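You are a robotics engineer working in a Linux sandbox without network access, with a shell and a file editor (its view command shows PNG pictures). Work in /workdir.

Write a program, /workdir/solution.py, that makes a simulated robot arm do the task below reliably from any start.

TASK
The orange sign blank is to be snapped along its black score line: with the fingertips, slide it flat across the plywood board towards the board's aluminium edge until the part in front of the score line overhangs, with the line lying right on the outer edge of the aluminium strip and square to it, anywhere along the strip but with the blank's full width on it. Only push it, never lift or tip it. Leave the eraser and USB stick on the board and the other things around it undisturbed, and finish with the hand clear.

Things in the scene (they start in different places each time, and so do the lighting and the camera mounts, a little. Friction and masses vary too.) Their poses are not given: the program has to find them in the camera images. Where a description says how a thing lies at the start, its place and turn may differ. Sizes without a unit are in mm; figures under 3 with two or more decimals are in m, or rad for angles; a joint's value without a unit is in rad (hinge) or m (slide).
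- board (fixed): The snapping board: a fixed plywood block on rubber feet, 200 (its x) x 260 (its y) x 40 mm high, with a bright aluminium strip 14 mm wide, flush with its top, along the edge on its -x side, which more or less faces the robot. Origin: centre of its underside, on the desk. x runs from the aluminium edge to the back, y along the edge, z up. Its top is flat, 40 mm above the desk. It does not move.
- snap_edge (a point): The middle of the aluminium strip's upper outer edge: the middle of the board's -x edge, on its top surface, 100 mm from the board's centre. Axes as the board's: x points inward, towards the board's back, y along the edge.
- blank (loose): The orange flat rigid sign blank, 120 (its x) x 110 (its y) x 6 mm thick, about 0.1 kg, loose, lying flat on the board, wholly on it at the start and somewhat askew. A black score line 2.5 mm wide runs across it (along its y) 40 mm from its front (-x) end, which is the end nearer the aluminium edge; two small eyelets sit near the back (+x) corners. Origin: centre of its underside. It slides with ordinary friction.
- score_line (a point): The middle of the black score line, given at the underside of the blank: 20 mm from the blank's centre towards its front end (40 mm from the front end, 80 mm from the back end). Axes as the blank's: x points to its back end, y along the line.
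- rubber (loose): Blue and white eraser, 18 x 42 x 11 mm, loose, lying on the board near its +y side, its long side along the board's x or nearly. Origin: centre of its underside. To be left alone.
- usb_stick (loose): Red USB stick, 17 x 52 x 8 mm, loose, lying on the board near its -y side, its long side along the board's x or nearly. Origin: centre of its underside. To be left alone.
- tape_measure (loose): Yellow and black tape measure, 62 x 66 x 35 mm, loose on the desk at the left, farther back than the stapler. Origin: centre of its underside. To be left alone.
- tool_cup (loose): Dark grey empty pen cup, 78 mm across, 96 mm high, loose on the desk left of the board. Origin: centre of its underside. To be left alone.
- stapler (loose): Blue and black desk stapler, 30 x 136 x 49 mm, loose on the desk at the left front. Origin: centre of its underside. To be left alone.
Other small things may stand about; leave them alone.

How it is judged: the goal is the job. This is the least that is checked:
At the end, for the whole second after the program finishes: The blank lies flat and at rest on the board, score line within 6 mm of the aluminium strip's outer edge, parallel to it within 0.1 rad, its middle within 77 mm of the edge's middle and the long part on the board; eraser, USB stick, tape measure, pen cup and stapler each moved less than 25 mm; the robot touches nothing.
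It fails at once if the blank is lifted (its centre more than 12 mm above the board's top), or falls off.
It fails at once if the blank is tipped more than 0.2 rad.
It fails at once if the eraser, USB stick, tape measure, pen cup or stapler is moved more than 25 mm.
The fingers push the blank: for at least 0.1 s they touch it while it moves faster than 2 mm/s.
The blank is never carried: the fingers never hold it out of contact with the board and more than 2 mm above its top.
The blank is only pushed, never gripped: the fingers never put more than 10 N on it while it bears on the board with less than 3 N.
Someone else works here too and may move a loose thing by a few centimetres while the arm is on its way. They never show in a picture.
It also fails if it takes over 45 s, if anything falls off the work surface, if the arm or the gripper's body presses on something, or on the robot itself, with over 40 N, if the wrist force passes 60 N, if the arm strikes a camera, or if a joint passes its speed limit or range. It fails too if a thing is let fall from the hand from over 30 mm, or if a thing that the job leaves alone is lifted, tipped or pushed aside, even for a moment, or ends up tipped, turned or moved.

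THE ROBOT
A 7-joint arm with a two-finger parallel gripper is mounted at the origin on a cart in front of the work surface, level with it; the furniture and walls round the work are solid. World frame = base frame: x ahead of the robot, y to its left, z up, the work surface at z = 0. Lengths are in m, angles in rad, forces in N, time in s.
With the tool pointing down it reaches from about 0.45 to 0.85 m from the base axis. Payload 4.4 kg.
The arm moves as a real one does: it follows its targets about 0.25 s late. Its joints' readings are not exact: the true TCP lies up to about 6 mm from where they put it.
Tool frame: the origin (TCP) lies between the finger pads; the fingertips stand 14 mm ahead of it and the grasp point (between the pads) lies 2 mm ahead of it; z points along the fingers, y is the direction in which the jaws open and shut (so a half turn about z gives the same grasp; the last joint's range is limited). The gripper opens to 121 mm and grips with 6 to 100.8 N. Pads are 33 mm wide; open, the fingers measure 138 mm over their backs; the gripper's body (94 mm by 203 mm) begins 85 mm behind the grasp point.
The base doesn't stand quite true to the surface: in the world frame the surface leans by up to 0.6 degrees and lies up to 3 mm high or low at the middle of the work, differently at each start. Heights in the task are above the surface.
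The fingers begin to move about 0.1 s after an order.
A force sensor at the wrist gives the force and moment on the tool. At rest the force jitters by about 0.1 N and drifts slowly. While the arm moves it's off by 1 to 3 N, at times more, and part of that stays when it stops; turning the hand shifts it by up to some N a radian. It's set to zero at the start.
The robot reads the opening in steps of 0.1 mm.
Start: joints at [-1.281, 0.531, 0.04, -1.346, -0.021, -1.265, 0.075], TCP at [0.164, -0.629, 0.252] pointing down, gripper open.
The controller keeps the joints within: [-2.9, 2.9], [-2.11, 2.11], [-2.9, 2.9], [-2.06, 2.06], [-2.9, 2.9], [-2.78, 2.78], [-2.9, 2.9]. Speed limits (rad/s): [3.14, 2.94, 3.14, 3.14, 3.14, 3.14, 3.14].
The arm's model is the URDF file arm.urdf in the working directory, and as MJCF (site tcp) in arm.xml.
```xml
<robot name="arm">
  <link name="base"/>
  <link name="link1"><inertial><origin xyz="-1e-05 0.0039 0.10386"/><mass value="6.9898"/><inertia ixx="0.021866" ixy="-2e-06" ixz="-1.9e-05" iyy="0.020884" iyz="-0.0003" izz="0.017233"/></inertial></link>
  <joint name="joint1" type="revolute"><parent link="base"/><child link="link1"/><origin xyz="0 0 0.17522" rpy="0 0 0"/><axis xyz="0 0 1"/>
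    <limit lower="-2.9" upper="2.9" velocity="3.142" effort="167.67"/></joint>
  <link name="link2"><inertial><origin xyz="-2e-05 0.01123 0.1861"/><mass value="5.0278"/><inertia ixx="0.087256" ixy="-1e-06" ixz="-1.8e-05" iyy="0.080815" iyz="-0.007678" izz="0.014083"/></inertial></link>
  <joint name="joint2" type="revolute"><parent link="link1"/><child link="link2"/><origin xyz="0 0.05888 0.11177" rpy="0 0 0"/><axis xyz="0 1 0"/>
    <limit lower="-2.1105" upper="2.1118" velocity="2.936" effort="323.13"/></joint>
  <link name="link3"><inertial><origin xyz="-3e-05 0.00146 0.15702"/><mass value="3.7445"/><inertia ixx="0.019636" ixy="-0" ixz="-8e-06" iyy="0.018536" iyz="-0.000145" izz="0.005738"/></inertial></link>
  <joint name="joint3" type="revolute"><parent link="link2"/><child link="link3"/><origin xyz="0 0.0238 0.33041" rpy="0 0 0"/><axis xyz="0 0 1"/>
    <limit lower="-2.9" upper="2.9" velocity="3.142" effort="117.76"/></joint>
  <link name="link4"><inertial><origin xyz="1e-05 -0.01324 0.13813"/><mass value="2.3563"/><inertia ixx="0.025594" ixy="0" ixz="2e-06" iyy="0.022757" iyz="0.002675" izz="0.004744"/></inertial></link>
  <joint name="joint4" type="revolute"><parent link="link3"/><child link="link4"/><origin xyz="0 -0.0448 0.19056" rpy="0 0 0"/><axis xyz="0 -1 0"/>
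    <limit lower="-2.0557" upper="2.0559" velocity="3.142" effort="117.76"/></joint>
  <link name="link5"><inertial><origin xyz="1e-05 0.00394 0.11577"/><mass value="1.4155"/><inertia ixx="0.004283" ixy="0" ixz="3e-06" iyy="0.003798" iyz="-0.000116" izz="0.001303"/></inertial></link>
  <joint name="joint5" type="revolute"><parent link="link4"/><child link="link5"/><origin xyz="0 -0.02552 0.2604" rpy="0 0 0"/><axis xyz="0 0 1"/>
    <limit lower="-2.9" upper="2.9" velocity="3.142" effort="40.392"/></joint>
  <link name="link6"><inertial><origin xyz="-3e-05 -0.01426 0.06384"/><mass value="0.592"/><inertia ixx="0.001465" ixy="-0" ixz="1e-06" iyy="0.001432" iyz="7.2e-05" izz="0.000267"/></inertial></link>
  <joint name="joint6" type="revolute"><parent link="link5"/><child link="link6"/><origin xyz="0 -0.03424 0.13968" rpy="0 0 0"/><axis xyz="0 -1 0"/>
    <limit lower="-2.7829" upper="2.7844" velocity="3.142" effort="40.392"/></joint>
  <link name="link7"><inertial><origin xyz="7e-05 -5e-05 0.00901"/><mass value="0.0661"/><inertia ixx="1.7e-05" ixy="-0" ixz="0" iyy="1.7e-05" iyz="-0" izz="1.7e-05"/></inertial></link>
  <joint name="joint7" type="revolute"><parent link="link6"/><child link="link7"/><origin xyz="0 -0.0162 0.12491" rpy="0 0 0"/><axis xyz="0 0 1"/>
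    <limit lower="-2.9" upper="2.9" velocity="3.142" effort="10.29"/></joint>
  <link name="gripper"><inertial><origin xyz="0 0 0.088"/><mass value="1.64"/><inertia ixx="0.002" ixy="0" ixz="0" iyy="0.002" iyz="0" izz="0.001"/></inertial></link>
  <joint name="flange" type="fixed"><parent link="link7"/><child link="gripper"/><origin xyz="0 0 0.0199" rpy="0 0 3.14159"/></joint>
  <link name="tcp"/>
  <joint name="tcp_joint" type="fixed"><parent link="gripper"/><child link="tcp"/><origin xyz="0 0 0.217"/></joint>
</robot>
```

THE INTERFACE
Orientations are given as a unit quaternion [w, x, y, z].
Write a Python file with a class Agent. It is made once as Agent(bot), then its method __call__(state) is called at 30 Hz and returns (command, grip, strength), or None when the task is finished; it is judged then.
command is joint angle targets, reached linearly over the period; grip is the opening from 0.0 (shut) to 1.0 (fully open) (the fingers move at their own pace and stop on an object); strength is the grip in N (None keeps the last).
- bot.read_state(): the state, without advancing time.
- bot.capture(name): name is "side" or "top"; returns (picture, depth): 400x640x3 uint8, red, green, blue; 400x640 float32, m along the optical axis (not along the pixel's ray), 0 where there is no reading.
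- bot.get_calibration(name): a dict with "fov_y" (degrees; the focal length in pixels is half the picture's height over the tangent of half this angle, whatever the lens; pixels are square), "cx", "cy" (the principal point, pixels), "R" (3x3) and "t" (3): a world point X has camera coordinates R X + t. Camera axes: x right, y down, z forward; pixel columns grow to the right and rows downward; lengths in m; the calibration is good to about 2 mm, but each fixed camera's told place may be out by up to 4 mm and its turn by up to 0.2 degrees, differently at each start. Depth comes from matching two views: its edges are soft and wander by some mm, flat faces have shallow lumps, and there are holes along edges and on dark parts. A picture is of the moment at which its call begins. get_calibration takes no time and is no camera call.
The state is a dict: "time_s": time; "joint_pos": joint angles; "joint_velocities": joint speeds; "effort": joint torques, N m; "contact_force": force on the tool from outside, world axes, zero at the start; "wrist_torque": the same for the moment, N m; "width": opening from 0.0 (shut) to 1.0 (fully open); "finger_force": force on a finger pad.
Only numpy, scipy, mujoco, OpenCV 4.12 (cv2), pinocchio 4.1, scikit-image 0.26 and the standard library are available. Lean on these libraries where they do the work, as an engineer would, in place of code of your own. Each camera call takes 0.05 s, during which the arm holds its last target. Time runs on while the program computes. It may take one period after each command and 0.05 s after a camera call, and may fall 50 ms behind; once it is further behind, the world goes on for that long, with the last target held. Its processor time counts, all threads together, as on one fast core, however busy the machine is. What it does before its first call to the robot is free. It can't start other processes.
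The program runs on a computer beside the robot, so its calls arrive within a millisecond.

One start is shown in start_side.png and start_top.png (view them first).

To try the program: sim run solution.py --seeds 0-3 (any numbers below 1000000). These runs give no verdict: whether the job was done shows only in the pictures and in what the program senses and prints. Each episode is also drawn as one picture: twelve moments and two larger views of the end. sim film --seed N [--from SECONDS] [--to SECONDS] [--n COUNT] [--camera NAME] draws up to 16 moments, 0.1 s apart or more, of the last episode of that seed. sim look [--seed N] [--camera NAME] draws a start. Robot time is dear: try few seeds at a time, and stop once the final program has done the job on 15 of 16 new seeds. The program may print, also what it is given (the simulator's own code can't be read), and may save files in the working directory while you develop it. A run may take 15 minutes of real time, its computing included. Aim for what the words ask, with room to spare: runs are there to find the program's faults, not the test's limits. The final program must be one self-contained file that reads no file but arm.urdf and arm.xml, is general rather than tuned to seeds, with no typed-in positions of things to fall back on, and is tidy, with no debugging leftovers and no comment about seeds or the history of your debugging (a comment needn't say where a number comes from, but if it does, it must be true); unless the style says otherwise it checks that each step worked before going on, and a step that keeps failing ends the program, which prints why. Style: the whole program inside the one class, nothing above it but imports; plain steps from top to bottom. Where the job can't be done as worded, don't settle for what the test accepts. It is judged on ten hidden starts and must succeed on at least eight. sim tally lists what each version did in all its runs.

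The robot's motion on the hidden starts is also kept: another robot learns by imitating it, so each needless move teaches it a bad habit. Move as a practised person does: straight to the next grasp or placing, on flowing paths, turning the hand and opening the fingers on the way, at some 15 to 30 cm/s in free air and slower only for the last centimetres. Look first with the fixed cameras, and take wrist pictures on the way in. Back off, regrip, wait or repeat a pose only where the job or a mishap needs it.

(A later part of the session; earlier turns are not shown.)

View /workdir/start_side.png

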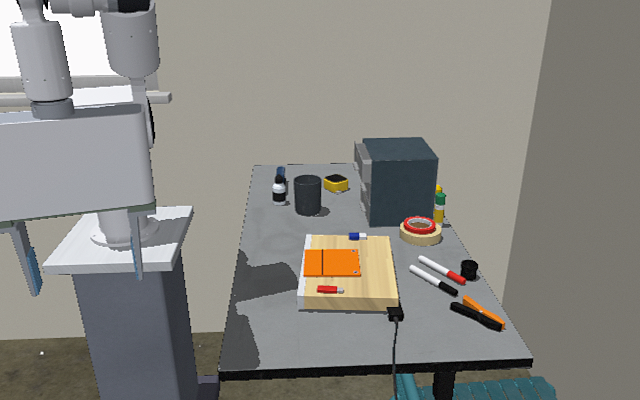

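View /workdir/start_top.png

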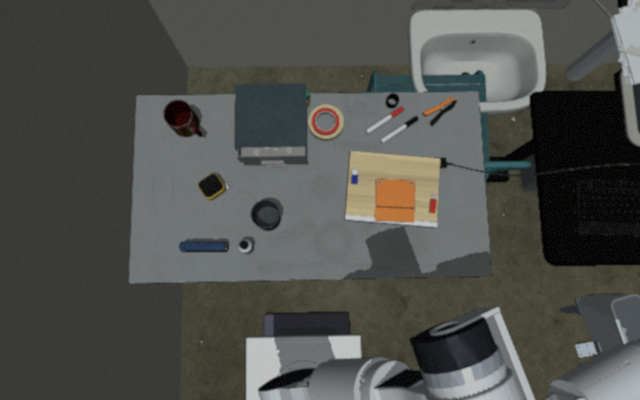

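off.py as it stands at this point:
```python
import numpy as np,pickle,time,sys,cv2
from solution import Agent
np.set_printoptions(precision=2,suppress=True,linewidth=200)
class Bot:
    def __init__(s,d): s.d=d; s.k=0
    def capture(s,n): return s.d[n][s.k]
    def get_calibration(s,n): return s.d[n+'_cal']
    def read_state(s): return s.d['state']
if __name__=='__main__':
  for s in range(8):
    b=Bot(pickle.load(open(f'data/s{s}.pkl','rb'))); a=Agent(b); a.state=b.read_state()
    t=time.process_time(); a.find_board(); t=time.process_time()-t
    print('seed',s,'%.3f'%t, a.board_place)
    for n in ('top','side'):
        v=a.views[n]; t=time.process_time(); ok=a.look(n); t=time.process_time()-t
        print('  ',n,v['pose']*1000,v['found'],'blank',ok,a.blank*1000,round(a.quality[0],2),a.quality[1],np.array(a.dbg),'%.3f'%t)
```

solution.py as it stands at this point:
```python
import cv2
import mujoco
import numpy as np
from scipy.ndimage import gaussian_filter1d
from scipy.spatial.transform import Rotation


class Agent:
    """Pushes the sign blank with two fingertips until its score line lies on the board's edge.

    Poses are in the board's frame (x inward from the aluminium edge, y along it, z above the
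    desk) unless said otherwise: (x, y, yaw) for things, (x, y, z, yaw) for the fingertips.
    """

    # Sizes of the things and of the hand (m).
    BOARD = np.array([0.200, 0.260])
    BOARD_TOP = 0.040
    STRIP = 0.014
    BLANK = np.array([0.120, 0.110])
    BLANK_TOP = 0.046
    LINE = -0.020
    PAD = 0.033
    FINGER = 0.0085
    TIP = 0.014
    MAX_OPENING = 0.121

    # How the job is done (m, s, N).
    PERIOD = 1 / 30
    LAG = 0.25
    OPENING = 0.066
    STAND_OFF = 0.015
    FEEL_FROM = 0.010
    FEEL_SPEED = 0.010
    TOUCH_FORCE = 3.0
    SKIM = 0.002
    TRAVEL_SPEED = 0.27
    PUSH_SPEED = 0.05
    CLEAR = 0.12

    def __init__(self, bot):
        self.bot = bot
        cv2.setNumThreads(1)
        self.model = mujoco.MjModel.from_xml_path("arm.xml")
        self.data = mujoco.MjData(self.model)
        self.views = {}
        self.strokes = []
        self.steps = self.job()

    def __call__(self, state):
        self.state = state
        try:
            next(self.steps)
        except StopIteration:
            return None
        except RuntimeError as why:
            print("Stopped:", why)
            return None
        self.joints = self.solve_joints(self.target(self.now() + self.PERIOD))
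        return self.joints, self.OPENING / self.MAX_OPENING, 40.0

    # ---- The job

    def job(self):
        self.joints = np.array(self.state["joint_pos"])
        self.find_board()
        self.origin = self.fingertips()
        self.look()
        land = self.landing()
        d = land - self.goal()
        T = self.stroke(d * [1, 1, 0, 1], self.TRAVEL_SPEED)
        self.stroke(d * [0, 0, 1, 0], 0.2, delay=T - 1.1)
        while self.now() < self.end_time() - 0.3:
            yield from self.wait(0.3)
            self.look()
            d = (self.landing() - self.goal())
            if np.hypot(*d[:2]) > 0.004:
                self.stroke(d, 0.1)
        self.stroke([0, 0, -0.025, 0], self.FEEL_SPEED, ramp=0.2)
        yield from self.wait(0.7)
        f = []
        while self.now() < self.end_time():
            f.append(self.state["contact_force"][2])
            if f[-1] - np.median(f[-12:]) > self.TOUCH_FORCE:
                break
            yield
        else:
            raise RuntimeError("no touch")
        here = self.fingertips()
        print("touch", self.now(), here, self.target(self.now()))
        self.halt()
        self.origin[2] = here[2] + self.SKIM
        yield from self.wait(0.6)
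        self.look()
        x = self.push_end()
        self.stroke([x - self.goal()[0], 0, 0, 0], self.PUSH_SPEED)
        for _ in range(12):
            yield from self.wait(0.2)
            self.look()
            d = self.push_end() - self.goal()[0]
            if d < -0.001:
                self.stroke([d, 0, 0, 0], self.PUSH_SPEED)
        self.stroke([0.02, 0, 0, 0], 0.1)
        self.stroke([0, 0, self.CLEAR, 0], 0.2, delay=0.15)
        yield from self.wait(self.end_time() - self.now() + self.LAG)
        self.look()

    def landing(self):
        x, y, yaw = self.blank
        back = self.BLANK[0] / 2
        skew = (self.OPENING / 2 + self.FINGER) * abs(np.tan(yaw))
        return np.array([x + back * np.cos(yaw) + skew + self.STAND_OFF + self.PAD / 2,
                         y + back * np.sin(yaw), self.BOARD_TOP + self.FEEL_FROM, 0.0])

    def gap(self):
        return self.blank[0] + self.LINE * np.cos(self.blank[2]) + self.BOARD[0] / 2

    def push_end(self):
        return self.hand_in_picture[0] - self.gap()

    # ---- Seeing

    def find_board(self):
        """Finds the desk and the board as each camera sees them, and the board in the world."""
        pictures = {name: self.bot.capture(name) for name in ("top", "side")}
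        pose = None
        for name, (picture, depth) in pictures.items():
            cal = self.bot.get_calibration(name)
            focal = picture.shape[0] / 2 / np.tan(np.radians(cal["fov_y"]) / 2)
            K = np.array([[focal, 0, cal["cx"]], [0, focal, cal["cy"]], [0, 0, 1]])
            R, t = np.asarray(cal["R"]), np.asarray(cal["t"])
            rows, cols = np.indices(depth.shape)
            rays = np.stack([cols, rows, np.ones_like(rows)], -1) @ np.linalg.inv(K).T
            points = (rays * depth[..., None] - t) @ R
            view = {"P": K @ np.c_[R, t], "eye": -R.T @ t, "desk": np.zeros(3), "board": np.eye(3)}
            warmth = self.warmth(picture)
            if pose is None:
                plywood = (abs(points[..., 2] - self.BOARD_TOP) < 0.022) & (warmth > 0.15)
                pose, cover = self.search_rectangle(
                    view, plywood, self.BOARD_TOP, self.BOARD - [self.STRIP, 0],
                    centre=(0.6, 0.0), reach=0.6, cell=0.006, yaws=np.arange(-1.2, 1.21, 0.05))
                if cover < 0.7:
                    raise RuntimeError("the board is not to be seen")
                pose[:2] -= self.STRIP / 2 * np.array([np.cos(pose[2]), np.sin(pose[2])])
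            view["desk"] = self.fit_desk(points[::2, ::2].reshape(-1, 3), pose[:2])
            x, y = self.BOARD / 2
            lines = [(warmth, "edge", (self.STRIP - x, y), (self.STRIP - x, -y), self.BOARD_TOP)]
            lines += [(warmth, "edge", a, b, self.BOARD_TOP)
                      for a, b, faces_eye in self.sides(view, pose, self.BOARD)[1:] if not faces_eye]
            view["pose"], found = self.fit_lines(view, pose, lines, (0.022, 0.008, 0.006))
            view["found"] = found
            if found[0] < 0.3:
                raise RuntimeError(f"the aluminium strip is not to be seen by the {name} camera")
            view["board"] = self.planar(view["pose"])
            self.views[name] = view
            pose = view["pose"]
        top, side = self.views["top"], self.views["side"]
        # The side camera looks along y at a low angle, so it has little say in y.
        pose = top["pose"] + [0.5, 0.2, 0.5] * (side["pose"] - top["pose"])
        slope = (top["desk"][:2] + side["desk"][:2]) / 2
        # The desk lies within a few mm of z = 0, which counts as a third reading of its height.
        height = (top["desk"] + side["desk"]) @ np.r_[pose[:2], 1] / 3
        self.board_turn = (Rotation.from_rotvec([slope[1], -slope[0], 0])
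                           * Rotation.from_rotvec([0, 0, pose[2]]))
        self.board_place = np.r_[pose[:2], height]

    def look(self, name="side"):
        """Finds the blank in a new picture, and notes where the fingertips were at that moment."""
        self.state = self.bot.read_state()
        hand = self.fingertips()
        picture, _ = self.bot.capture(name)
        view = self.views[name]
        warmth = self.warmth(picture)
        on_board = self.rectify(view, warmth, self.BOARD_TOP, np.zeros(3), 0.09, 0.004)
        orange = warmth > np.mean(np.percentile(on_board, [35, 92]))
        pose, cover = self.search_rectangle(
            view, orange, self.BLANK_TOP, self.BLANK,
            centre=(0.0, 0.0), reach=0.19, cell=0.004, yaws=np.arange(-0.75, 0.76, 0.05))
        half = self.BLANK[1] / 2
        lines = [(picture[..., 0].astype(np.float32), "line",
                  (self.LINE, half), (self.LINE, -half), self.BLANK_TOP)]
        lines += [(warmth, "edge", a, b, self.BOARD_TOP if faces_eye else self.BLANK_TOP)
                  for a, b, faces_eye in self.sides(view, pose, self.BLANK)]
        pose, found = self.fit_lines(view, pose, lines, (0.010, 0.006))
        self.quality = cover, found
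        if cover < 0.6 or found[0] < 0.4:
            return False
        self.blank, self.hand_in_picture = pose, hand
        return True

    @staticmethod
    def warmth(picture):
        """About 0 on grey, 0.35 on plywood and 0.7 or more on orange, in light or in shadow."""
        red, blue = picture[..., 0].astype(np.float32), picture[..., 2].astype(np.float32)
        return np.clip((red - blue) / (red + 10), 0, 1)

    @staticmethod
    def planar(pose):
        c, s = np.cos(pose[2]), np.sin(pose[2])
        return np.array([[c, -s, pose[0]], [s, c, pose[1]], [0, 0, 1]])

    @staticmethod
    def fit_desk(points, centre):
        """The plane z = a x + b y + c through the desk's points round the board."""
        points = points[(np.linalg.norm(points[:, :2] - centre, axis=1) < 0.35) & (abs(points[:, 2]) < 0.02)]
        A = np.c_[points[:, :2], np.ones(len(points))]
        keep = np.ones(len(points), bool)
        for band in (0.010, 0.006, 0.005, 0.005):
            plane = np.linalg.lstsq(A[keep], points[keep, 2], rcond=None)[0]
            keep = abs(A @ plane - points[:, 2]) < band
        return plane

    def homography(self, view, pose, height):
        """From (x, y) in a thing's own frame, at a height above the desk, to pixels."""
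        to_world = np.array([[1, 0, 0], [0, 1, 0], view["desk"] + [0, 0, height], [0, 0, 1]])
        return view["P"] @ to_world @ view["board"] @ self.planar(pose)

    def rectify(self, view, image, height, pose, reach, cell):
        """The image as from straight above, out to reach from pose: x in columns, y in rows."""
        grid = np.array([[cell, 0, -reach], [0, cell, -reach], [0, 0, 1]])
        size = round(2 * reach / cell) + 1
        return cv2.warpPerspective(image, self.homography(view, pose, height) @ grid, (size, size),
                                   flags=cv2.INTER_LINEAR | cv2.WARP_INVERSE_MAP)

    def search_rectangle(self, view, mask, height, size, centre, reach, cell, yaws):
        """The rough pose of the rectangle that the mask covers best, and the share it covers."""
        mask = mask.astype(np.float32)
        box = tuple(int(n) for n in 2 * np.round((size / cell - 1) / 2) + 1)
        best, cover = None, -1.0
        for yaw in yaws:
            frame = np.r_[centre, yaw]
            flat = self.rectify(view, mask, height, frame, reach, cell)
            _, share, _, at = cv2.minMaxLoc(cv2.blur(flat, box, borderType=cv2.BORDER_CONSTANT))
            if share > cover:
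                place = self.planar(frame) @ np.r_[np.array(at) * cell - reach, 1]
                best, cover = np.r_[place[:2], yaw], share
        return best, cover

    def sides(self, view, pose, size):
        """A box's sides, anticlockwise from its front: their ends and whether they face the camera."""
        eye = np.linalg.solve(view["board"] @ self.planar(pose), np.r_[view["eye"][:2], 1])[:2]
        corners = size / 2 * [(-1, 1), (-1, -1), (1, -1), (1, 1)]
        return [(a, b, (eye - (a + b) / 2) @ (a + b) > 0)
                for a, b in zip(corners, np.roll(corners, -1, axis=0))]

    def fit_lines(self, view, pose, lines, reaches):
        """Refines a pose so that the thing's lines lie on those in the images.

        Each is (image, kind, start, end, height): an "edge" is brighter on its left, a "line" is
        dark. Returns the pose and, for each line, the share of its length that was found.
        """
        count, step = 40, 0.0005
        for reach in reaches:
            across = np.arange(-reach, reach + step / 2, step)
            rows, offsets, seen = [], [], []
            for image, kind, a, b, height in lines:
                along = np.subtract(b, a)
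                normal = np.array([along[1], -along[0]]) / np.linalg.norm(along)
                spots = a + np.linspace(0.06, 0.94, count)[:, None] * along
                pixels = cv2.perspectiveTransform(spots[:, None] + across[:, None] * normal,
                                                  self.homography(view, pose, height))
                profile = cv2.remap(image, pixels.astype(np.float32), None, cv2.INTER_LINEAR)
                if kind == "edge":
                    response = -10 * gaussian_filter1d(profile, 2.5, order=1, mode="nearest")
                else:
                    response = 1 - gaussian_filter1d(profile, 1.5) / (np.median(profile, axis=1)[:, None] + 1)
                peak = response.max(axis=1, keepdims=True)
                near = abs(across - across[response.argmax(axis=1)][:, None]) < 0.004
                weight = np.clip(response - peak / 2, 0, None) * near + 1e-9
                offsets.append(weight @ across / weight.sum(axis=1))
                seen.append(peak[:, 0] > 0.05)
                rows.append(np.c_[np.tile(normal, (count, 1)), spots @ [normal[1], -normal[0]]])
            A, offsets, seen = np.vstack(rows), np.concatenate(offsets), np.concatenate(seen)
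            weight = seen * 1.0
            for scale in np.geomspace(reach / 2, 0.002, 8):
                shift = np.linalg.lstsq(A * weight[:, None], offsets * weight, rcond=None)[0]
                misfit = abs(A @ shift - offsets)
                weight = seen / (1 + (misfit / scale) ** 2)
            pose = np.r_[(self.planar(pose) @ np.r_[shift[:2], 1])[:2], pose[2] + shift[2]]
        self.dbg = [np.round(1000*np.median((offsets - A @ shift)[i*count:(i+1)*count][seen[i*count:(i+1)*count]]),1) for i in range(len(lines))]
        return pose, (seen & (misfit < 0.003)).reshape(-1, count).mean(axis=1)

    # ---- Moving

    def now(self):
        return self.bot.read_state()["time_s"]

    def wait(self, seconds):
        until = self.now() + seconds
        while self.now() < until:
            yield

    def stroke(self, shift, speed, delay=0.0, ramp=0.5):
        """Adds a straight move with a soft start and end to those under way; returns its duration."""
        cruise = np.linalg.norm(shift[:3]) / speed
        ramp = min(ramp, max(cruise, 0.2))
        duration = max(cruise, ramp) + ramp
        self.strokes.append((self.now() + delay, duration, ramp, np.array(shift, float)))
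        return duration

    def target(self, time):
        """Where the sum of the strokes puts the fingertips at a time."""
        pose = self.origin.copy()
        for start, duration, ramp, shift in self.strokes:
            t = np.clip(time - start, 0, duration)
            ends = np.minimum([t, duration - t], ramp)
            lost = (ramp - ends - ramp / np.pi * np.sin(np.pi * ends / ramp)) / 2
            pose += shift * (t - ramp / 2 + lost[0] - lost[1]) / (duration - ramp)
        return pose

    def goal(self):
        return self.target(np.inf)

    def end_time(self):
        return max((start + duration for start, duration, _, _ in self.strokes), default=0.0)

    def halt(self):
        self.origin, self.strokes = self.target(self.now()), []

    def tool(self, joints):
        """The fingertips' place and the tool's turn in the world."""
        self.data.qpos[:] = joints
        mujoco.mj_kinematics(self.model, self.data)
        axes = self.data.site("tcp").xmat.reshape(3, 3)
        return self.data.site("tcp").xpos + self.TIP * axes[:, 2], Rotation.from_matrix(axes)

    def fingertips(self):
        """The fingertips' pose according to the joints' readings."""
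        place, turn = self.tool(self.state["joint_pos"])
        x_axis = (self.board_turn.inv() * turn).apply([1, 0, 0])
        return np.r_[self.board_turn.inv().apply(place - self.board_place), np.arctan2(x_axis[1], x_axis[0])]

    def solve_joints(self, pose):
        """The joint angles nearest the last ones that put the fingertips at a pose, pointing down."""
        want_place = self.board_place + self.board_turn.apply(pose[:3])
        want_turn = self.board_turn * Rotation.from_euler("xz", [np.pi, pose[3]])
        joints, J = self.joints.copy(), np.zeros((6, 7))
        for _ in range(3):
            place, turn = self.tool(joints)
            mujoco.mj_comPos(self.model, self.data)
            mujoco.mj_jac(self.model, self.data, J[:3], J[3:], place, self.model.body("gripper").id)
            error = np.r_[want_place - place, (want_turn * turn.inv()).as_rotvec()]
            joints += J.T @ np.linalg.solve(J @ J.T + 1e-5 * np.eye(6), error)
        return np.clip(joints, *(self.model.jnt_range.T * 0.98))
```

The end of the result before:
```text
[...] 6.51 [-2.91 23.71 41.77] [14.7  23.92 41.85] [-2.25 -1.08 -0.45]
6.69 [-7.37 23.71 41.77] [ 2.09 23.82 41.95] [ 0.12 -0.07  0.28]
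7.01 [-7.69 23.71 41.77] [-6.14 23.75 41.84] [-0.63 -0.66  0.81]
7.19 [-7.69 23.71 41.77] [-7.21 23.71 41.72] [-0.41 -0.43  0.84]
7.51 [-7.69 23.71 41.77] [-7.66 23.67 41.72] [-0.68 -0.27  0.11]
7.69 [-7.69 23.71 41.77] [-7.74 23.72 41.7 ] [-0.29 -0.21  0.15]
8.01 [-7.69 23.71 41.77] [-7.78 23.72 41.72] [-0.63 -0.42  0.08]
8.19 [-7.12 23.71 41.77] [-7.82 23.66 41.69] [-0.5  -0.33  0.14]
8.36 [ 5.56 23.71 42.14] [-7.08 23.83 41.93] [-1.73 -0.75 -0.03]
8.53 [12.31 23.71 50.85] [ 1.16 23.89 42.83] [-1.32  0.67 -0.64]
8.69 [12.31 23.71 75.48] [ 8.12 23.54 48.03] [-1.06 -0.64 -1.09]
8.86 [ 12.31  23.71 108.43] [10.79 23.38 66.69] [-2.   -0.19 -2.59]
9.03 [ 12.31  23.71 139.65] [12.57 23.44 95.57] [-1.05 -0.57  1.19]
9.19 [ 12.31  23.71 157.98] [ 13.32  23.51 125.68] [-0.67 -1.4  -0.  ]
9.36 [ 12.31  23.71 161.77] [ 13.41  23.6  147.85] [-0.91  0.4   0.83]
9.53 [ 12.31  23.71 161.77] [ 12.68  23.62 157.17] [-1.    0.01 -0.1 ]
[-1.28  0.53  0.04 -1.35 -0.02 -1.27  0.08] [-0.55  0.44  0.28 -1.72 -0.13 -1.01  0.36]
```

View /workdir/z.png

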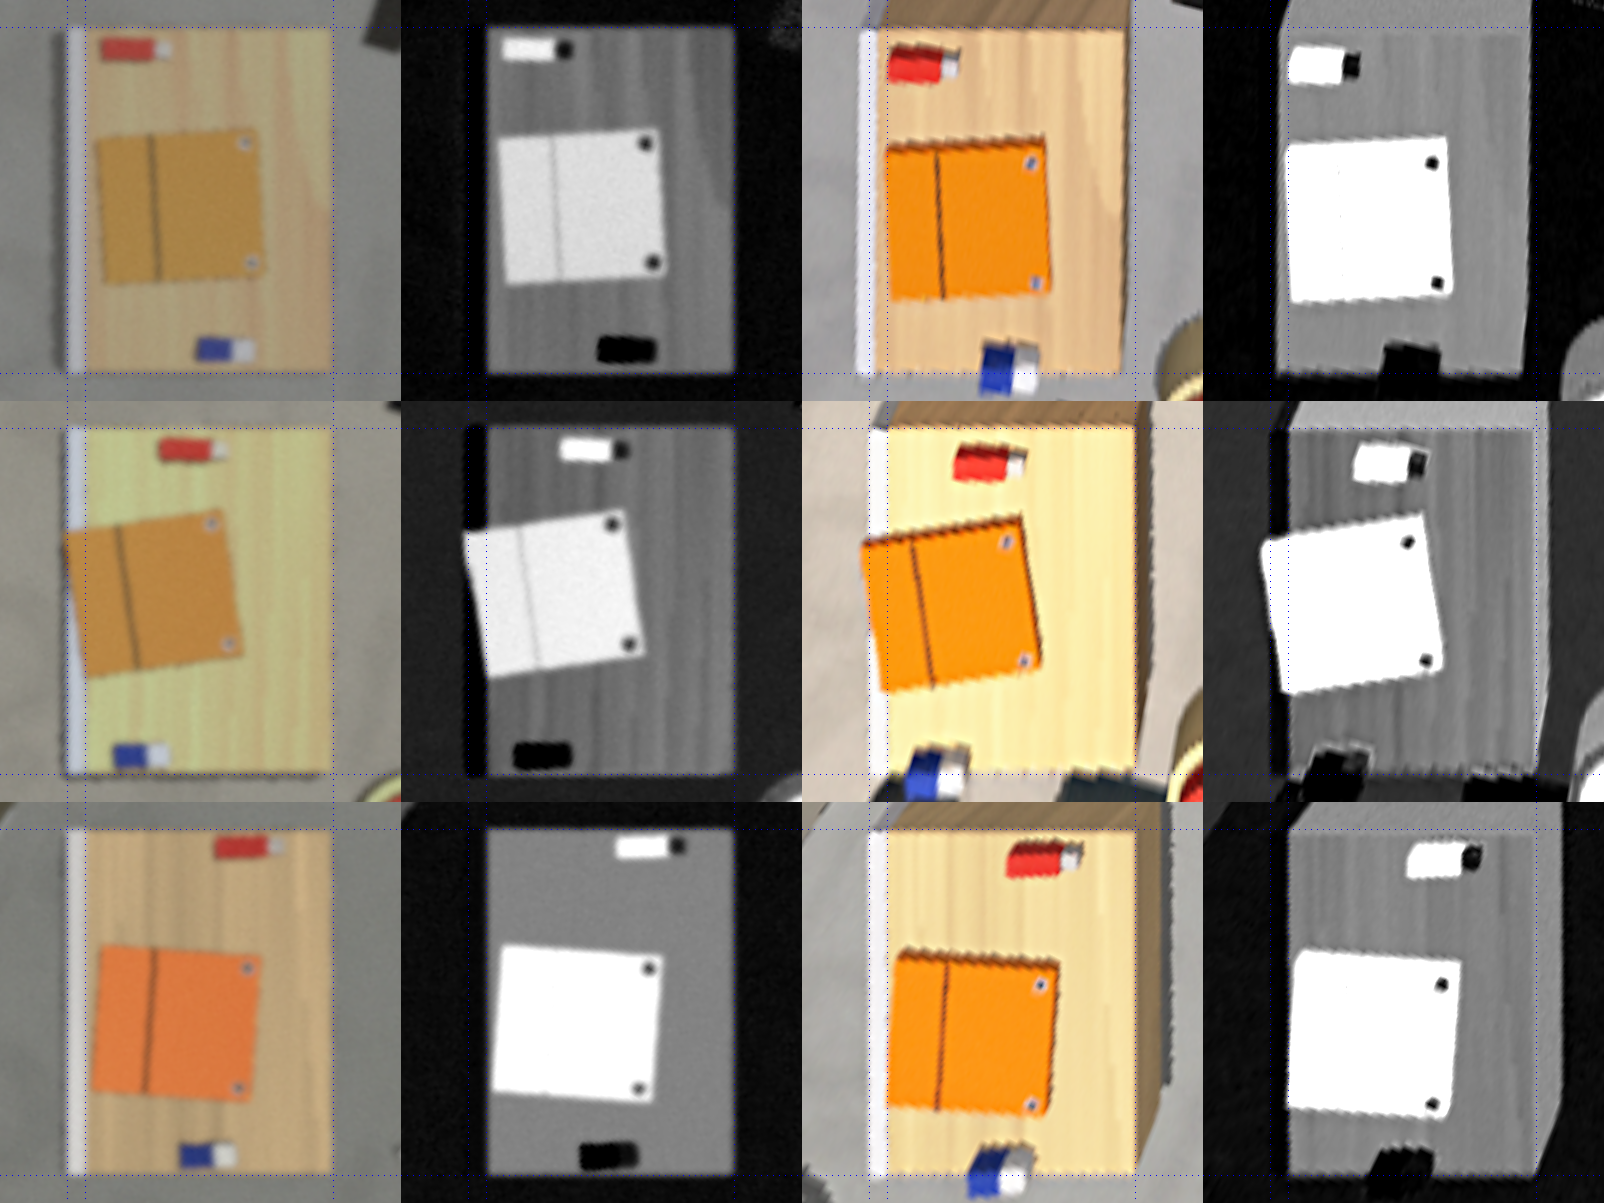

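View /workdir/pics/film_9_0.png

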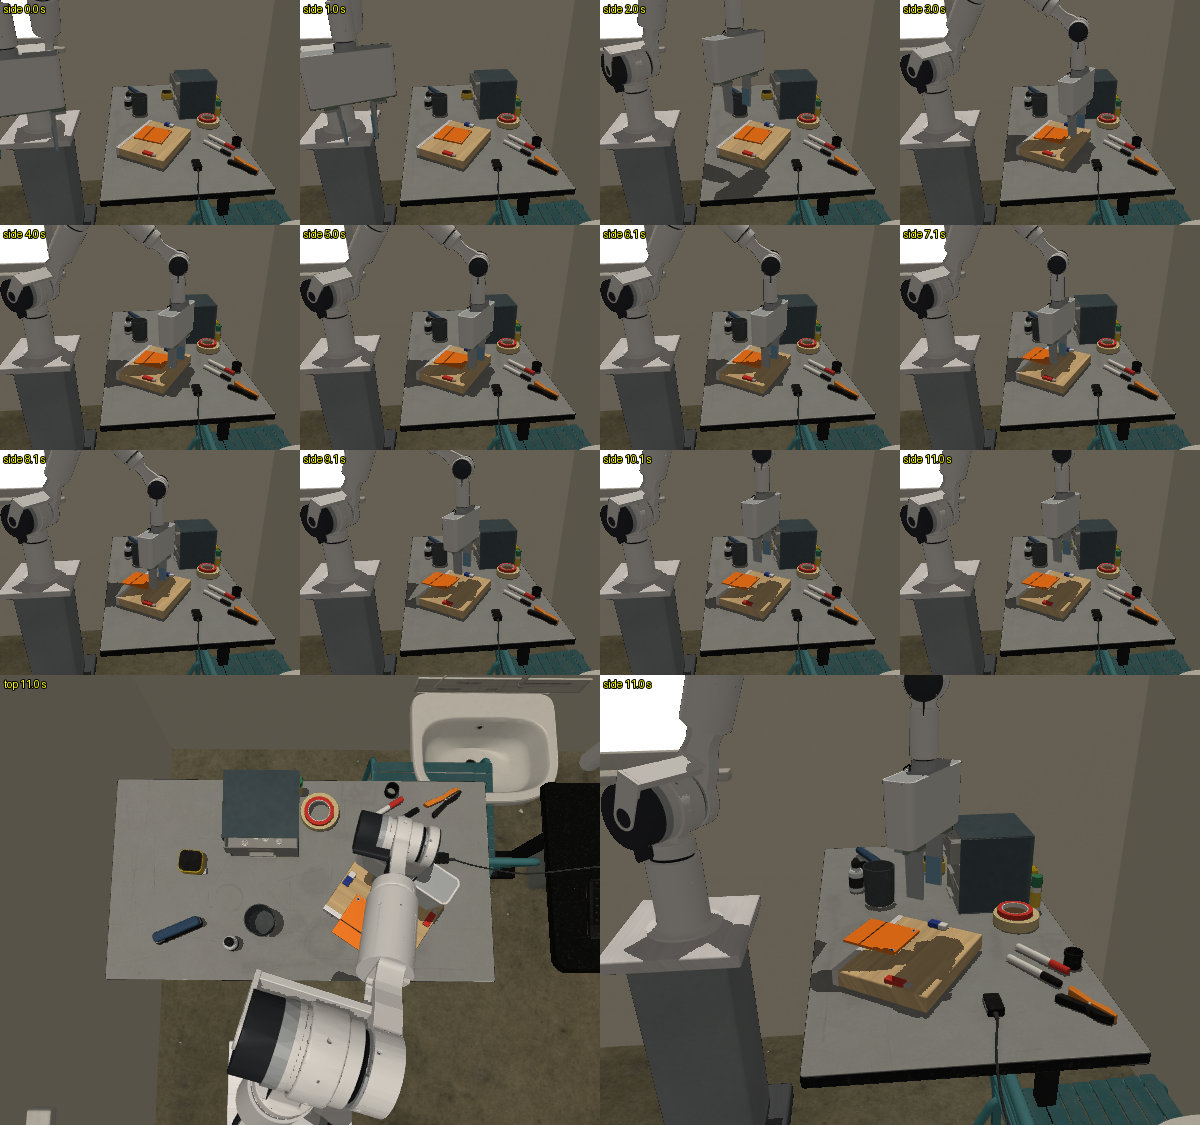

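```bash
cd /workdir; cat > solution.py <<'E'
import cv2
import mujoco
import numpy as np
from scipy.ndimage import gaussian_filter1d
from scipy.spatial.transform import Rotation


class Agent:
    """Pushes the sign blank with two fingertips until its score line lies on the board's edge.

    Poses are in the board's frame (x inward from the aluminium edge, y along it, z above the
    desk) unless said otherwise: (x, y, yaw) for things and (x, y, z, yaw) for the fingertips.
    """

    # Sizes of the things and of the hand (m).
    BOARD = np.array([0.200, 0.260])
    BOARD_TOP = 0.040
    STRIP = 0.014
    BLANK = np.array([0.120, 0.110])
    BLANK_TOP = 0.046
    LINE_X = -0.020
    NEIGHBOUR_WIDTH = 0.018
    PAD_WIDTH = 0.033
    TIP = 0.014
    MAX_OPENING = 0.121

    # How the job is done (m, rad, s, N).
    PERIOD = 1 / 30
    LAG = 0.25
    TRIES = 4
    OPENING = 0.066       # two fingers this far apart keep the blank square to the hand
    STAND_OFF = 0.015     # they come down this far from the blank
    MARGIN = 0.015        # room wanted between the blank and the eraser or the USB stick
    FEEL_FROM = 0.010     # heights of the fingertips above the board
    SKIM = 0.002
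    HOP = 0.035
    CLEAR = 0.110
    TRAVEL_SPEED = 0.25
    LIFT_SPEED = 0.18
    FEEL_SPEED = 0.011
    PUSH_SPEED = 0.06
    PUSH_ACCELERATION = 0.15
    MAX_SLANT = 0.35      # sideways travel of a push per unit of forward travel
    TOUCH_FORCE = 4.0
    JAM_FORCE = 15.0
    GAP_TOLERANCE = 0.003
    YAW_TOLERANCE = 0.05

    def __init__(self, bot):
        self.bot = bot
        cv2.setNumThreads(1)
        self.model = mujoco.MjModel.from_xml_path("arm.xml")
        self.data = mujoco.MjData(self.model)
        self.neighbours = {}  # where the eraser and the USB stick were last seen
        self.floor = None     # the fingertips' height reading when they rest on the board
        self.strokes = []
        self.steps = self.job()

    def __call__(self, state):
        self.state = state
        try:
            next(self.steps)
        except StopIteration:
            return None
        except RuntimeError as why:
            print("Stopped:", why)
            return None
        self.joints = self.solve_joints(self.target(self.now() + self.PERIOD))
        return self.joints, self.OPENING / self.MAX_OPENING, None

    # ---------------------------------------------------------------- the job

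    def job(self):
        """The steps of the job; every yield lets one control period pass."""
        self.survey()
        self.joints = np.array(self.state["joint_pos"])
        self.origin = self.fingertips()
        for _ in range(self.TRIES):
            yield from self.approach()
            trouble = yield from self.lower()
            if trouble:
                print("Another approach is needed:", trouble)
                continue
            yield from self.push()
            yield from self.withdraw()
            self.look_until_seen()
            result = (f"the score line is {1000 * self.gap():+.1f} mm inside the edge, "
                      f"{self.blank[2]:+.3f} rad off square, {1000 * self.blank[1]:+.0f} mm along it")
            on_strip = abs(self.blank[1]) < (self.BOARD[1] - self.BLANK[1]) / 2
            if abs(self.gap()) < self.GAP_TOLERANCE and abs(self.blank[2]) < self.YAW_TOLERANCE and on_strip:
                print("Done:", result)
                return
            print("Another push is needed:", result)
        if self.goal()[2] < self.BOARD_TOP + self.HOP:
            yield from self.withdraw()
        raise RuntimeError(f"the blank is not in place after {self.TRIES} tries")

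    def gap(self):
        """How far the score line's middle lies inside the edge."""
        return self.blank[0] + self.LINE_X * np.cos(self.blank[2]) + self.BOARD[0] / 2

    def plan(self):
        """Chooses the end to push (side), where to come down (landing) and where to push to (aim)."""
        # A blank that is too far out, or out but askew, is pushed back in from its front end.
        self.side = 1 if self.gap() > self.GAP_TOLERANCE else -1
        run_up = self.side < 0 and abs(self.blank[2]) > self.YAW_TOLERANCE
        self.aim = 0.03 if run_up else 0.0

        # The lane along the strip in which the blank's centre passes both its neighbours.
        beside = (self.BLANK[1] + self.NEIGHBOUR_WIDTH) / 2
        right = max([y + beside for _, y in self.neighbours.values() if y < self.blank[1]]
                    + [(self.BLANK[1] - self.BOARD[1]) / 2])
        left = min([y - beside for _, y in self.neighbours.values() if y >= self.blank[1]]
                   + [(self.BOARD[1] - self.BLANK[1]) / 2])
        if left <= right:
            raise RuntimeError("the blank does not fit between the eraser and the USB stick")
        margin = min(self.MARGIN, (left - right) / 2)
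        lane = np.clip(self.blank[1], right + margin, left - margin)

        # The board's height is felt first, at the blank's other end if there is no board at this one.
        self.landing = self.beside_end(self.side)
        if self.floor is None and not self.over_board(self.landing):
            self.landing = self.beside_end(-self.side)
        self.landing[1] += np.clip(np.clip(self.landing[1], right, left) - self.landing[1], -0.012, 0.012)
        travel = abs(self.gap() - self.aim) + self.STAND_OFF
        self.slant = np.clip((lane - self.beside_end(self.side)[1]) / travel, -self.MAX_SLANT, self.MAX_SLANT)

    def beside_end(self, side):
        """The fingertips' pose just off the blank's back (+1) or front (-1) end, square to it."""
        reach = side * (self.BLANK[0] / 2 + self.STAND_OFF + self.PAD_WIDTH / 2)
        x, y, _ = self.planar(self.blank) @ [reach, 0, 1]
        return np.array([x, y, self.BOARD_TOP + self.FEEL_FROM, self.blank[2]])

    def over_board(self, pose):
        return abs(pose[0]) < self.BOARD[0] / 2 + self.PAD_WIDTH / 2 - 0.012

    def approach(self):
        """Flies to just above the landing, looking on the way in case something has been moved."""
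        self.plan()
        self.glide(self.landing)
        for _ in range(12):
            yield from self.wait_until(max(self.end_time() - 1.3, min(self.now() + 0.55, self.end_time() - 0.2)))
            self.look()
            self.plan()
            if np.linalg.norm((self.landing - self.goal()) * [1, 1, 0, 0.06]) > 0.004:
                self.glide(self.landing)
            elif self.now() > self.end_time() - 0.3:
                return
        raise RuntimeError("the blank keeps moving")

    def lower(self):
        """Brings the fingertips to skimming height beside the blank; returns what is amiss, if anything."""
        seen_before = self.blank
        if self.over_board(self.goal()):
            self.floor = yield from self.feel()
            if self.floor is None:
                return "the fingertips did not meet the board"
        else:
            self.stroke([0, 0, self.floor + self.SKIM - self.goal()[2], 0], 0.03)
            yield from self.wait_until(self.end_time())
        self.halt()
        self.origin[2] = self.floor + self.SKIM
        yield
        self.look_until_seen()
        if np.linalg.norm(self.blank[:2] - seen_before[:2]) > 0.008:
            self.floor = None  # the fingers may have come down on the blank
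            return "the blank has been moved"
        self.plan()
        if np.linalg.norm(self.landing[:2] - self.origin[:2]) > 0.015:
            return "the push has to start from elsewhere"
        return None

    def feel(self):
        """Sinks slowly until the wrist feels the board; returns the fingertips' height there, or None."""
        self.stroke([0, 0, -2.5 * self.FEEL_FROM, 0], self.FEEL_SPEED, ramp=0.2)
        forces = []
        while self.now() < self.end_time() + self.LAG:
            forces.append(self.state["contact_force"][2])
            if forces[-1] - np.median(forces[-15:]) > self.TOUCH_FORCE:
                height = self.fingertips()[2]
                if height < self.BOARD_TOP + self.FEEL_FROM + 0.004 or forces[-1] - forces[0] > self.JAM_FORCE:
                    return height
            yield
        return None

    def push(self):
        """Slides the blank to the aim, turning it square on the way and watching the score line."""
        start, side = self.origin.copy(), self.side
        slide = abs(self.gap() - self.aim)
        furthest = slide + self.STAND_OFF + 0.02
        unloaded = np.array(self.state["contact_force"][:2])
        gone, speed, length = 0.0, 0.0, slide
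        then = looked = self.now()
        deadline = then + furthest / self.PUSH_SPEED + 2.0
        while self.now() < deadline:
            if self.now() > looked + 0.22:
                looked = self.now()
                if self.look():
                    left = side * (self.gap() - self.aim)
                    if left < 0.0012:
                        return
                    # The hand has at least as far to go as the blank, so this never overshoots.
                    length = min(side * (start[0] - self.hand_in_picture[0]) + left, furthest)
            if np.linalg.norm(self.state["contact_force"][:2] - unloaded) > self.JAM_FORCE:
                print("The push met resistance")
                return
            lapse, then = self.now() - then, self.now()
            room = max(length - gone, 0.0)
            speed = min(self.PUSH_SPEED, speed + self.PUSH_ACCELERATION * lapse,
                        np.sqrt(2 * self.PUSH_ACCELERATION * room))
            gone += min(speed * lapse, room)
            turned = np.clip((gone - 0.7 * self.STAND_OFF) / (0.75 * slide), 0, 1)
            self.origin = start + [-side * gone, self.slant * gone, 0,
                                   -start[3] * (1 - np.cos(np.pi * turned)) / 2]
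            yield

    def withdraw(self):
        """Backs off the blank and rises, in one curve."""
        self.stroke([self.side * 0.02, 0, 0, 0], 0.08)
        self.stroke([0, 0, self.BOARD_TOP + self.CLEAR - self.goal()[2], 0], self.LIFT_SPEED, delay=0.12, ramp=0.4)
        yield from self.wait_until(self.end_time() + self.LAG)

    # ---------------------------------------------------------------- seeing

    def survey(self):
        """Finds the board and the blank from above, and ties the side camera's view to that one."""
        for _ in range(self.TRIES):
            top, top_picture, top_points = self.new_view("top")
            side, side_picture, side_points = self.new_view("side")
            trouble = self.find_board(top, top_picture, top_points)
            if trouble:
                continue
            side["desk"], side["board"] = self.fit_desk(side_points, top["board"][:2, 2]), top["board"]
            from_top, from_side = self.find_blank(top, top_picture), self.find_blank(side, side_picture)
            if from_top is None or from_side is None:
                trouble = "the blank is not to be seen by both cameras"
                continue
            side["board"] = top["board"] @ self.planar(from_side) @ np.linalg.inv(self.planar(from_top))
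            strip = self.board_lines(side, side_picture)[:1]
            shift, found = self.fit_lines(side, np.zeros(3), strip, (0.005, 0.004))
            if found[0] > 0.3:
                side["board"] = side["board"] @ self.planar(shift)
            self.view, self.blank = side, from_top
            self.find_neighbours(side_picture)
            self.place_board(top, side)
            return
        raise RuntimeError(trouble)

    def new_view(self, name):
        """A camera's geometry, with a picture and the world points of its pixels."""
        picture, depth = self.bot.capture(name)
        cal = self.bot.get_calibration(name)
        focal = picture.shape[0] / 2 / np.tan(np.radians(cal["fov_y"]) / 2)
        K = np.array([[focal, 0, cal["cx"]], [0, focal, cal["cy"]], [0, 0, 1]])
        R, t = np.asarray(cal["R"]), np.asarray(cal["t"])
        rows, cols = np.indices(depth.shape)
        rays = np.stack([cols, rows, np.ones_like(rows)], -1) @ np.linalg.inv(K).T
        view = {"P": K @ np.c_[R, t], "eye": -R.T @ t, "desk": np.zeros(3), "board": np.eye(3)}
        return view, picture, (rays * depth[..., None] - t) @ R

    def find_board(self, view, picture, points):
        """Puts the desk's plane and the board's pose into a view; returns what is amiss, if anything."""
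        plywood = (abs(points[..., 2] - self.BOARD_TOP) < 0.022) & (self.warmth(picture) > 0.15)
        pose, cover = self.search_rectangle(  # over all of the desk that the arm can reach
            view, plywood, self.BOARD_TOP, self.BOARD - [self.STRIP, 0],
            centre=(0.6, 0.0), reach=0.6, cell=0.006, yaws=np.arange(-1.2, 1.21, 0.05))
        if cover < 0.7:
            return "the board is not to be seen"
        view["desk"] = self.fit_desk(points, pose[:2])
        view["board"] = self.planar(pose) @ self.planar([-self.STRIP / 2, 0, 0])
        shift, found = self.fit_lines(view, np.zeros(3), self.board_lines(view, picture), (0.015, 0.008, 0.005))
        view["board"] = view["board"] @ self.planar(shift)
        return "the aluminium strip is not to be seen" if found[0] < 0.3 else None

    def board_lines(self, view, picture):
        """The plywood's outline, the strip's inner edge first, with whatever is orange or red left out."""
        warmth = self.warmth(picture)
        warmth[cv2.dilate(self.orange(view, warmth).astype(np.uint8), np.ones((3, 3))) > 0] = np.nan
        x, y = self.BOARD / 2
        return ([(warmth, "edge", (self.STRIP - x, y), (self.STRIP - x, -y), self.BOARD_TOP)]
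                + [(warmth, "edge", a, b, self.BOARD_TOP)
                   for a, b, faces_eye in self.sides(view, np.zeros(3), self.BOARD)[1:] if not faces_eye])

    def place_board(self, top, side):
        """Sets the board's frame in the world from what both cameras make of it."""
        # The side camera looks along y at a low angle, so it has little say in y.
        place = top["board"][:2, 2] + [0.5, 0.2] * (side["board"][:2, 2] - top["board"][:2, 2])
        heading = top["board"][:2, 0] + side["board"][:2, 0]
        slope = (top["desk"][:2] + side["desk"][:2]) / 2
        # The desk lies within a few mm of z = 0, which counts as a third reading of its height.
        self.board_place = np.r_[place, (top["desk"] + side["desk"]) @ np.r_[place, 1] / 3]
        self.board_turn = (Rotation.from_rotvec([slope[1], -slope[0], 0])
                           * Rotation.from_rotvec([0, 0, np.arctan2(heading[1], heading[0])]))

    def look(self):
        """Updates the things from the side camera, which the arm does not block; True if the blank was seen."""
        self.state = self.bot.read_state()
        hand = self.fingertips()
        picture, _ = self.bot.capture("side")
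        self.find_neighbours(picture)
        pose = self.find_blank(self.view, picture)
        if pose is not None:
            self.blank, self.hand_in_picture = pose, hand
        return pose is not None

    def look_until_seen(self):
        if not any(self.look() for _ in range(self.TRIES)):
            raise RuntimeError("the blank is no longer to be seen on the board")

    def find_blank(self, view, picture):
        """The blank's pose from its outline and its score line, or None."""
        warmth = self.warmth(picture)
        pose, cover = self.search_rectangle(
            view, self.orange(view, warmth), self.BLANK_TOP, self.BLANK,
            centre=(0.0, 0.0), reach=0.18, cell=0.004, yaws=np.arange(-0.75, 0.76, 0.05))
        half = self.BLANK[1] / 2
        red = picture[..., 0].astype(np.float32)
        lines = [(red, "line", (self.LINE_X, half), (self.LINE_X, -half), self.BLANK_TOP)]
        lines += [(warmth, "edge", a, b, self.BOARD_TOP if faces_eye else self.BLANK_TOP)
                  for a, b, faces_eye in self.sides(view, pose, self.BLANK)]
        pose, found = self.fit_lines(view, pose, lines, (0.012, 0.006, 0.006))
        return pose if cover > 0.6 and found[0] > 0.4 else None

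    def find_neighbours(self, picture):
        """Notes where the eraser's blue part and the USB stick's red part are, if they are in sight."""
        reach, cell = self.BOARD[1] / 2, 0.002
        flat = self.rectify(self.view, picture, self.BOARD_TOP + 0.005, np.zeros(3), reach, cell)
        red, green, blue = flat.astype(np.float32).transpose(2, 0, 1)
        on_board = abs(np.arange(flat.shape[1]) * cell - reach) < self.BOARD[0] / 2
        colours = {"eraser": blue > 1.6 * np.maximum(red, green) + 10,
                   "USB stick": (red > 2 * green + 10) & (green - blue < 0.1 * red)}
        for name, mask in colours.items():
            count, _, stats, centres = cv2.connectedComponentsWithStats((mask & on_board).astype(np.uint8))
            areas = stats[1:, cv2.CC_STAT_AREA] * cell ** 2
            if count > 1 and areas.max() > 400e-6:
                self.neighbours[name] = centres[1 + areas.argmax()] * cell - reach

    @staticmethod
    def warmth(picture):
        """About 0 on grey, 0.35 on plywood and 0.6 or more on orange, in light or in shadow."""
        red, blue = picture[..., 0].astype(np.float32), picture[..., 2].astype(np.float32)
        return np.clip((red - blue) / (red + 10), 0, 1)

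    def orange(self, view, warmth):
        """The pixels nearer in warmth to the blank than to the plywood."""
        on_board = self.rectify(view, warmth, self.BOARD_TOP, np.zeros(3), 0.088, 0.004)
        return warmth > np.mean(np.percentile(on_board, [35, 92]))

    @staticmethod
    def fit_desk(points, centre):
        """The plane z = a x + b y + c through the desk's points round the board."""
        points = points[::2, ::2].reshape(-1, 3)
        points = points[(np.linalg.norm(points[:, :2] - centre, axis=1) < 0.35) & (abs(points[:, 2]) < 0.02)]
        A = np.c_[points[:, :2], np.ones(len(points))]
        keep = np.ones(len(points), bool)
        for band in (0.010, 0.006, 0.005, 0.005):
            plane = np.linalg.lstsq(A[keep], points[keep, 2], rcond=None)[0]
            keep = abs(A @ plane - points[:, 2]) < band
        return plane

    @staticmethod
    def planar(pose):
        c, s = np.cos(pose[2]), np.sin(pose[2])
        return np.array([[c, -s, pose[0]], [s, c, pose[1]], [0, 0, 1]])

    def homography(self, view, pose, height):
        """From (x, y) in a thing's own frame, at a height above the desk, to pixels."""
        to_world = np.array([[1, 0, 0], [0, 1, 0], view["desk"] + [0, 0, height], [0, 0, 1]])
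        return view["P"] @ to_world @ view["board"] @ self.planar(pose)

    def rectify(self, view, image, height, pose, reach, cell):
        """The image as from straight above, out to reach from pose: x in columns, y in rows."""
        grid = np.array([[cell, 0, -reach], [0, cell, -reach], [0, 0, 1]])
        size = round(2 * reach / cell) + 1
        return cv2.warpPerspective(image, self.homography(view, pose, height) @ grid, (size, size),
                                   flags=cv2.INTER_LINEAR | cv2.WARP_INVERSE_MAP)

    def search_rectangle(self, view, mask, height, size, centre, reach, cell, yaws):
        """The rough pose of the rectangle that the mask covers best, and the share it covers."""
        mask = mask.astype(np.float32)
        box = tuple(int(n) for n in 2 * np.round((size / cell - 1) / 2) + 1)
        best, cover = None, -1.0
        for yaw in yaws:
            frame = np.r_[centre, yaw]
            flat = self.rectify(view, mask, height, frame, reach, cell)
            _, share, _, at = cv2.minMaxLoc(cv2.blur(flat, box, borderType=cv2.BORDER_CONSTANT))
            if share > cover:
                place = self.planar(frame) @ np.r_[np.array(at) * cell - reach, 1]
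                best, cover = np.r_[place[:2], yaw], share
        return best, cover

    def sides(self, view, pose, size):
        """A box's sides, anticlockwise from its front: their ends and whether they face the camera."""
        eye = np.linalg.solve(view["board"] @ self.planar(pose), np.r_[view["eye"][:2], 1])[:2]
        corners = size / 2 * [(-1, 1), (-1, -1), (1, -1), (1, 1)]
        return [(a, b, (eye - (a + b) / 2) @ (a + b) > 0)
                for a, b in zip(corners, np.roll(corners, -1, axis=0))]

    def fit_lines(self, view, pose, lines, reaches):
        """Refines a pose so that a thing's lines lie on those in the images, in one pass per reach.

        A line is (image, kind, start, end, height): an "edge" is brighter on its left and a "line"
        is dark. Returns the pose and, for each line, the share of its length that was found.
        """
        count, step = 40, 0.0005
        for reach in reaches:
            across = np.arange(-reach, reach + step / 2, step)
            rows, offsets, seen = [], [], []
            for image, kind, a, b, height in lines:
                along = np.subtract(b, a)
                normal = np.array([along[1], -along[0]]) / np.linalg.norm(along)
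                spots = a + np.linspace(0.06, 0.94, count)[:, None] * along
                pixels = cv2.perspectiveTransform(spots[:, None] + across[:, None] * normal,
                                                  self.homography(view, pose, height))
                profile = cv2.remap(image, pixels.astype(np.float32), None, cv2.INTER_LINEAR)
                if kind == "edge":
                    response = np.nan_to_num(-10 * gaussian_filter1d(profile, 2.5, order=1, mode="nearest"))
                else:
                    response = 1 - gaussian_filter1d(profile, 1.5) / (np.median(profile, axis=1)[:, None] + 1)
                peak = response.max(axis=1, keepdims=True)
                near = abs(across - across[response.argmax(axis=1)][:, None]) < 0.004
                weight = np.clip(response - peak / 2, 0, None) * near + 1e-9
                offsets.append(weight @ across / weight.sum(axis=1))
                seen.append((peak[:, 0] > 0.05) & np.isfinite(profile).all(axis=1))
                rows.append(np.c_[np.tile(normal, (count, 1)), spots @ [normal[1], -normal[0]]])
            A, offsets, seen = np.vstack(rows), np.concatenate(offsets), np.concatenate(seen)
            weight = seen * 1.0
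            for scale in np.geomspace(reach / 2, 0.002, 8):
                shift = np.linalg.lstsq(A * weight[:, None], offsets * weight, rcond=None)[0]
                misfit = abs(A @ shift - offsets)
                weight = seen / (1 + (misfit / scale) ** 2)
            pose = np.r_[(self.planar(pose) @ np.r_[shift[:2], 1])[:2], pose[2] + shift[2]]
        return pose, (seen & (misfit < 0.003)).reshape(-1, count).mean(axis=1)

    # ---------------------------------------------------------------- moving

    def now(self):
        return self.bot.read_state()["time_s"]

    def wait_until(self, time):
        while self.now() < time:
            yield

    def glide(self, pose):
        """Bends the path to end at a pose: across above the things on the board, then down."""
        hop = self.BOARD_TOP + self.HOP
        low = self.target(self.now())[2] < hop - 0.01
        across = self.stroke((pose - self.goal()) * [1, 1, 0, 1], self.TRAVEL_SPEED, delay=0.25 if low else 0.0)
        rise = hop - self.target(self.now() + across)[2]
        if rise > 0:
            self.stroke([0, 0, rise, 0], self.LIFT_SPEED)
        drop = self.goal()[2] - pose[2]
        if drop > 1e-6:
            self.stroke([0, 0, -drop, 0], self.LIFT_SPEED, delay=max(across - 0.1 - drop / self.LIFT_SPEED, 0.4))

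    def stroke(self, shift, speed, delay=0.0, ramp=0.5):
        """Adds a straight move with a soft start and end to those under way; returns the time until it ends."""
        cruise = max(np.linalg.norm(shift[:3]) / speed, abs(shift[3]), 0.25)
        ramp = min(ramp, cruise)
        self.strokes.append((self.now() + delay, cruise + ramp, ramp, np.array(shift, float)))
        return delay + cruise + ramp

    def target(self, time):
        """Where the sum of the strokes puts the fingertips at a time."""
        pose = self.origin.copy()
        for start, duration, ramp, shift in self.strokes:
            t = np.clip(time - start, 0, duration)
            ends = np.minimum([t, duration - t], ramp)
            unramped = (ramp - ends - ramp / np.pi * np.sin(np.pi * ends / ramp)) / 2
            pose += shift * (t - ramp / 2 + unramped[0] - unramped[1]) / (duration - ramp)
        return pose

    def goal(self):
        return self.target(np.inf)

    def end_time(self):
        return max((start + duration for start, duration, _, _ in self.strokes), default=0.0)

    def halt(self):
        self.origin, self.strokes = self.target(self.now()), []

    def tool(self, joints):
        """The fingertips' place and the tool's turn in the world."""
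        self.data.qpos[:] = joints
        mujoco.mj_kinematics(self.model, self.data)
        axes = self.data.site("tcp").xmat.reshape(3, 3)
        return self.data.site("tcp").xpos + self.TIP * axes[:, 2], Rotation.from_matrix(axes)

    def fingertips(self):
        """The fingertips' pose according to the joints' readings."""
        place, turn = self.tool(self.state["joint_pos"])
        x_axis = (self.board_turn.inv() * turn).apply([1, 0, 0])
        return np.r_[self.board_turn.inv().apply(place - self.board_place), np.arctan2(x_axis[1], x_axis[0])]

    def solve_joints(self, pose):
        """The joint angles nearest the last ones that put the fingertips at a pose, pointing down."""
        want_place = self.board_place + self.board_turn.apply(pose[:3])
        want_turn = self.board_turn * Rotation.from_euler("xz", [np.pi, pose[3]])
        joints, J = self.joints.copy(), np.zeros((6, 7))
        for _ in range(3):
            place, turn = self.tool(joints)
            mujoco.mj_comPos(self.model, self.data)
            mujoco.mj_jac(self.model, self.data, J[:3], J[3:], place, self.model.body("gripper").id)
            error = np.r_[want_place - place, (want_turn * turn.inv()).as_rotvec()]
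            joints += J.T @ np.linalg.solve(J @ J.T + 1e-5 * np.eye(6), error)
        return np.clip(joints, *(self.model.jnt_range.T * 0.98))
E
cat > off.py <<'E'
import numpy as np,pickle,time,sys,cv2
from solution import Agent
np.set_printoptions(precision=1,suppress=True,linewidth=200)
class Bot:
    def __init__(s,d): s.d=d; s.k=0
    def capture(s,n): return s.d[n][s.k]
    def get_calibration(s,n): return s.d[n+'_cal']
    def read_state(s): return s.d['state']
if __name__=='__main__':
  for s in range(8):
    b=Bot(pickle.load(open(f'data/s{s}.pkl','rb'))); a=Agent(b); a.state=b.read_state()
    t=time.process_time(); a.survey(); t=time.process_time()-t
    bt=a.blank; b.k=1; a.look(); a.plan()
    print('seed',s,'%.3f'%t, a.board_place*1000,bt*1000,a.blank*1000,{k:v*1000 for k,v in a.neighbours.items()},a.landing*1000,round(a.slant,2))
    P=a.new_view('top')[2].reshape(-1,3); P=P[(P[:,2]>0.12)&(P[:,2]<0.3)&(P[:,0]>0.55)&(P[:,0]<0.8)&(abs(P[:,1])<0.3)]; print('   cabinet',np.percentile(P,[1,99],axis=0).T.ravel()*1000)
E
python3 off.py
python3 - <<'E'
s=open('/workdir/tail.txt').read()
a=s.index('    def look('); b=s.index('    def __call__')
s=s[:a]+'''    def look(s):
        t = s.now(); r = super().look()
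        print('%.2f' % t, r, 'blank', s.blank * 1000, 'gap %.1f' % (s.gap() * 1000), 'hand', s.hand_in_picture * 1000, *[v*1000 for v in s.neighbours.values()])
        return r
    def survey(s):
        super().survey(); print('board', s.board_place*1000, s.board_turn.as_rotvec()*1000, 'blank', s.blank*1000, *[v*1000 for v in s.neighbours.values()])
    def feel(s):
        r = yield from super().feel(); print('felt %.2f' % s.now(), r); return r
'''+s[b:]
s=s.replace("            if hasattr(s, 'origin'): s.look('top')\n","")
open('/workdir/tail.txt','w').write(s)
E
```

```text
seed 0 0.084 [ 505.8 -245.3    2. ] [-19.1  16.3  76.5] [-20.   16.4  67.2] {'eraser': array([ -8.6, 116.1]), 'USB stick': array([  28.6, -117.1])} [71.3 22.6 50.  67.2] -0.08
   cabinet [617.1 798.1 -15.  163.3 130.7 202.7]
seed 1 0.079 [ 506.3 -160.8    0.1] [-30.   -3.4 -28.6] [-29.8  -3.3 -29.3] {'eraser': array([ -2.6, 112.9]), 'USB stick': array([ -22.4, -115.2])} [ 61.7  -6.   50.  -29.3] 0.04
   cabinet [615.5 796.4  -9.5 165.3 126.1 194.6]
seed 2 0.083 [ 548.8 -227.2    1.1] [ -23.6    8.9 -139.7] [ -24.1    9.  -142.1] {'eraser': array([-34.5, 115.7]), 'USB stick': array([ -12.8, -114.3])} [  66.5   -4.    50.  -142.1] 0.18
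   cabinet [618.  797.5 -14.9 164.2 129.6 200.8]
seed 3 0.079 [ 507.7 -246.5   -1.9] [ -34.8   -3.2 -111.2] [ -34.9   -3.2 -110.8] {'eraser': array([ 14.3, 112.4]), 'USB stick': array([ -13.4, -116.6])} [  56.   -13.3   50.  -110.8] 0.17
   cabinet [615.9 796.  -17.4 160.4 129.1 198.1]
seed 4 0.082 [ 569.1 -209.7   -1.5] [ -23.8   -5.3 -101.6] [-23.8  -5.3 -97.6] {'eraser': array([ 24.8, 120.3]), 'USB stick': array([ -13.4, -114.1])} [ 67.2 -14.2  50.  -97.6] 0.13
   cabinet [612.7 797.2 -15.4 161.9 121.7 189.7]
seed 5 0.083 [ 537.  -182.1   -2. ] [ -35.8   -5.9 -150.8] [ -36.1   -7.4 -142.4] {'eraser': array([-57.2, 116. ]), 'USB stick': array([ -13.4, -116.2])} [  54.5  -20.3   50.  -142.4] 0.22
   cabinet [618.3 796.9 -15.4 161.4 122.6 190.5]
seed 6 0.085 [ 535.6 -220.2    3. ] [-15.1   5.1 -56.4] [-15.9   5.  -53.9] {'eraser': array([  7.4, 111.8]), 'USB stick': array([ -55.8, -114.3])} [ 75.4   0.   50.  -53.9] 0.06
   cabinet [617.6 797.9 -15.1 164.9 128.5 198.6]
seed 7 0.082 [ 489.3 -245.8    0.8] [-30.3  14.2 101.8] [-31.4  14.1 105.8] {'USB stick': array([ -31.5, -116. ])} [ 59.6  23.7  50.  105.8] -0.15
   cabinet [617.5 797.3 -14.5 159.8 132.1 202.9]
```

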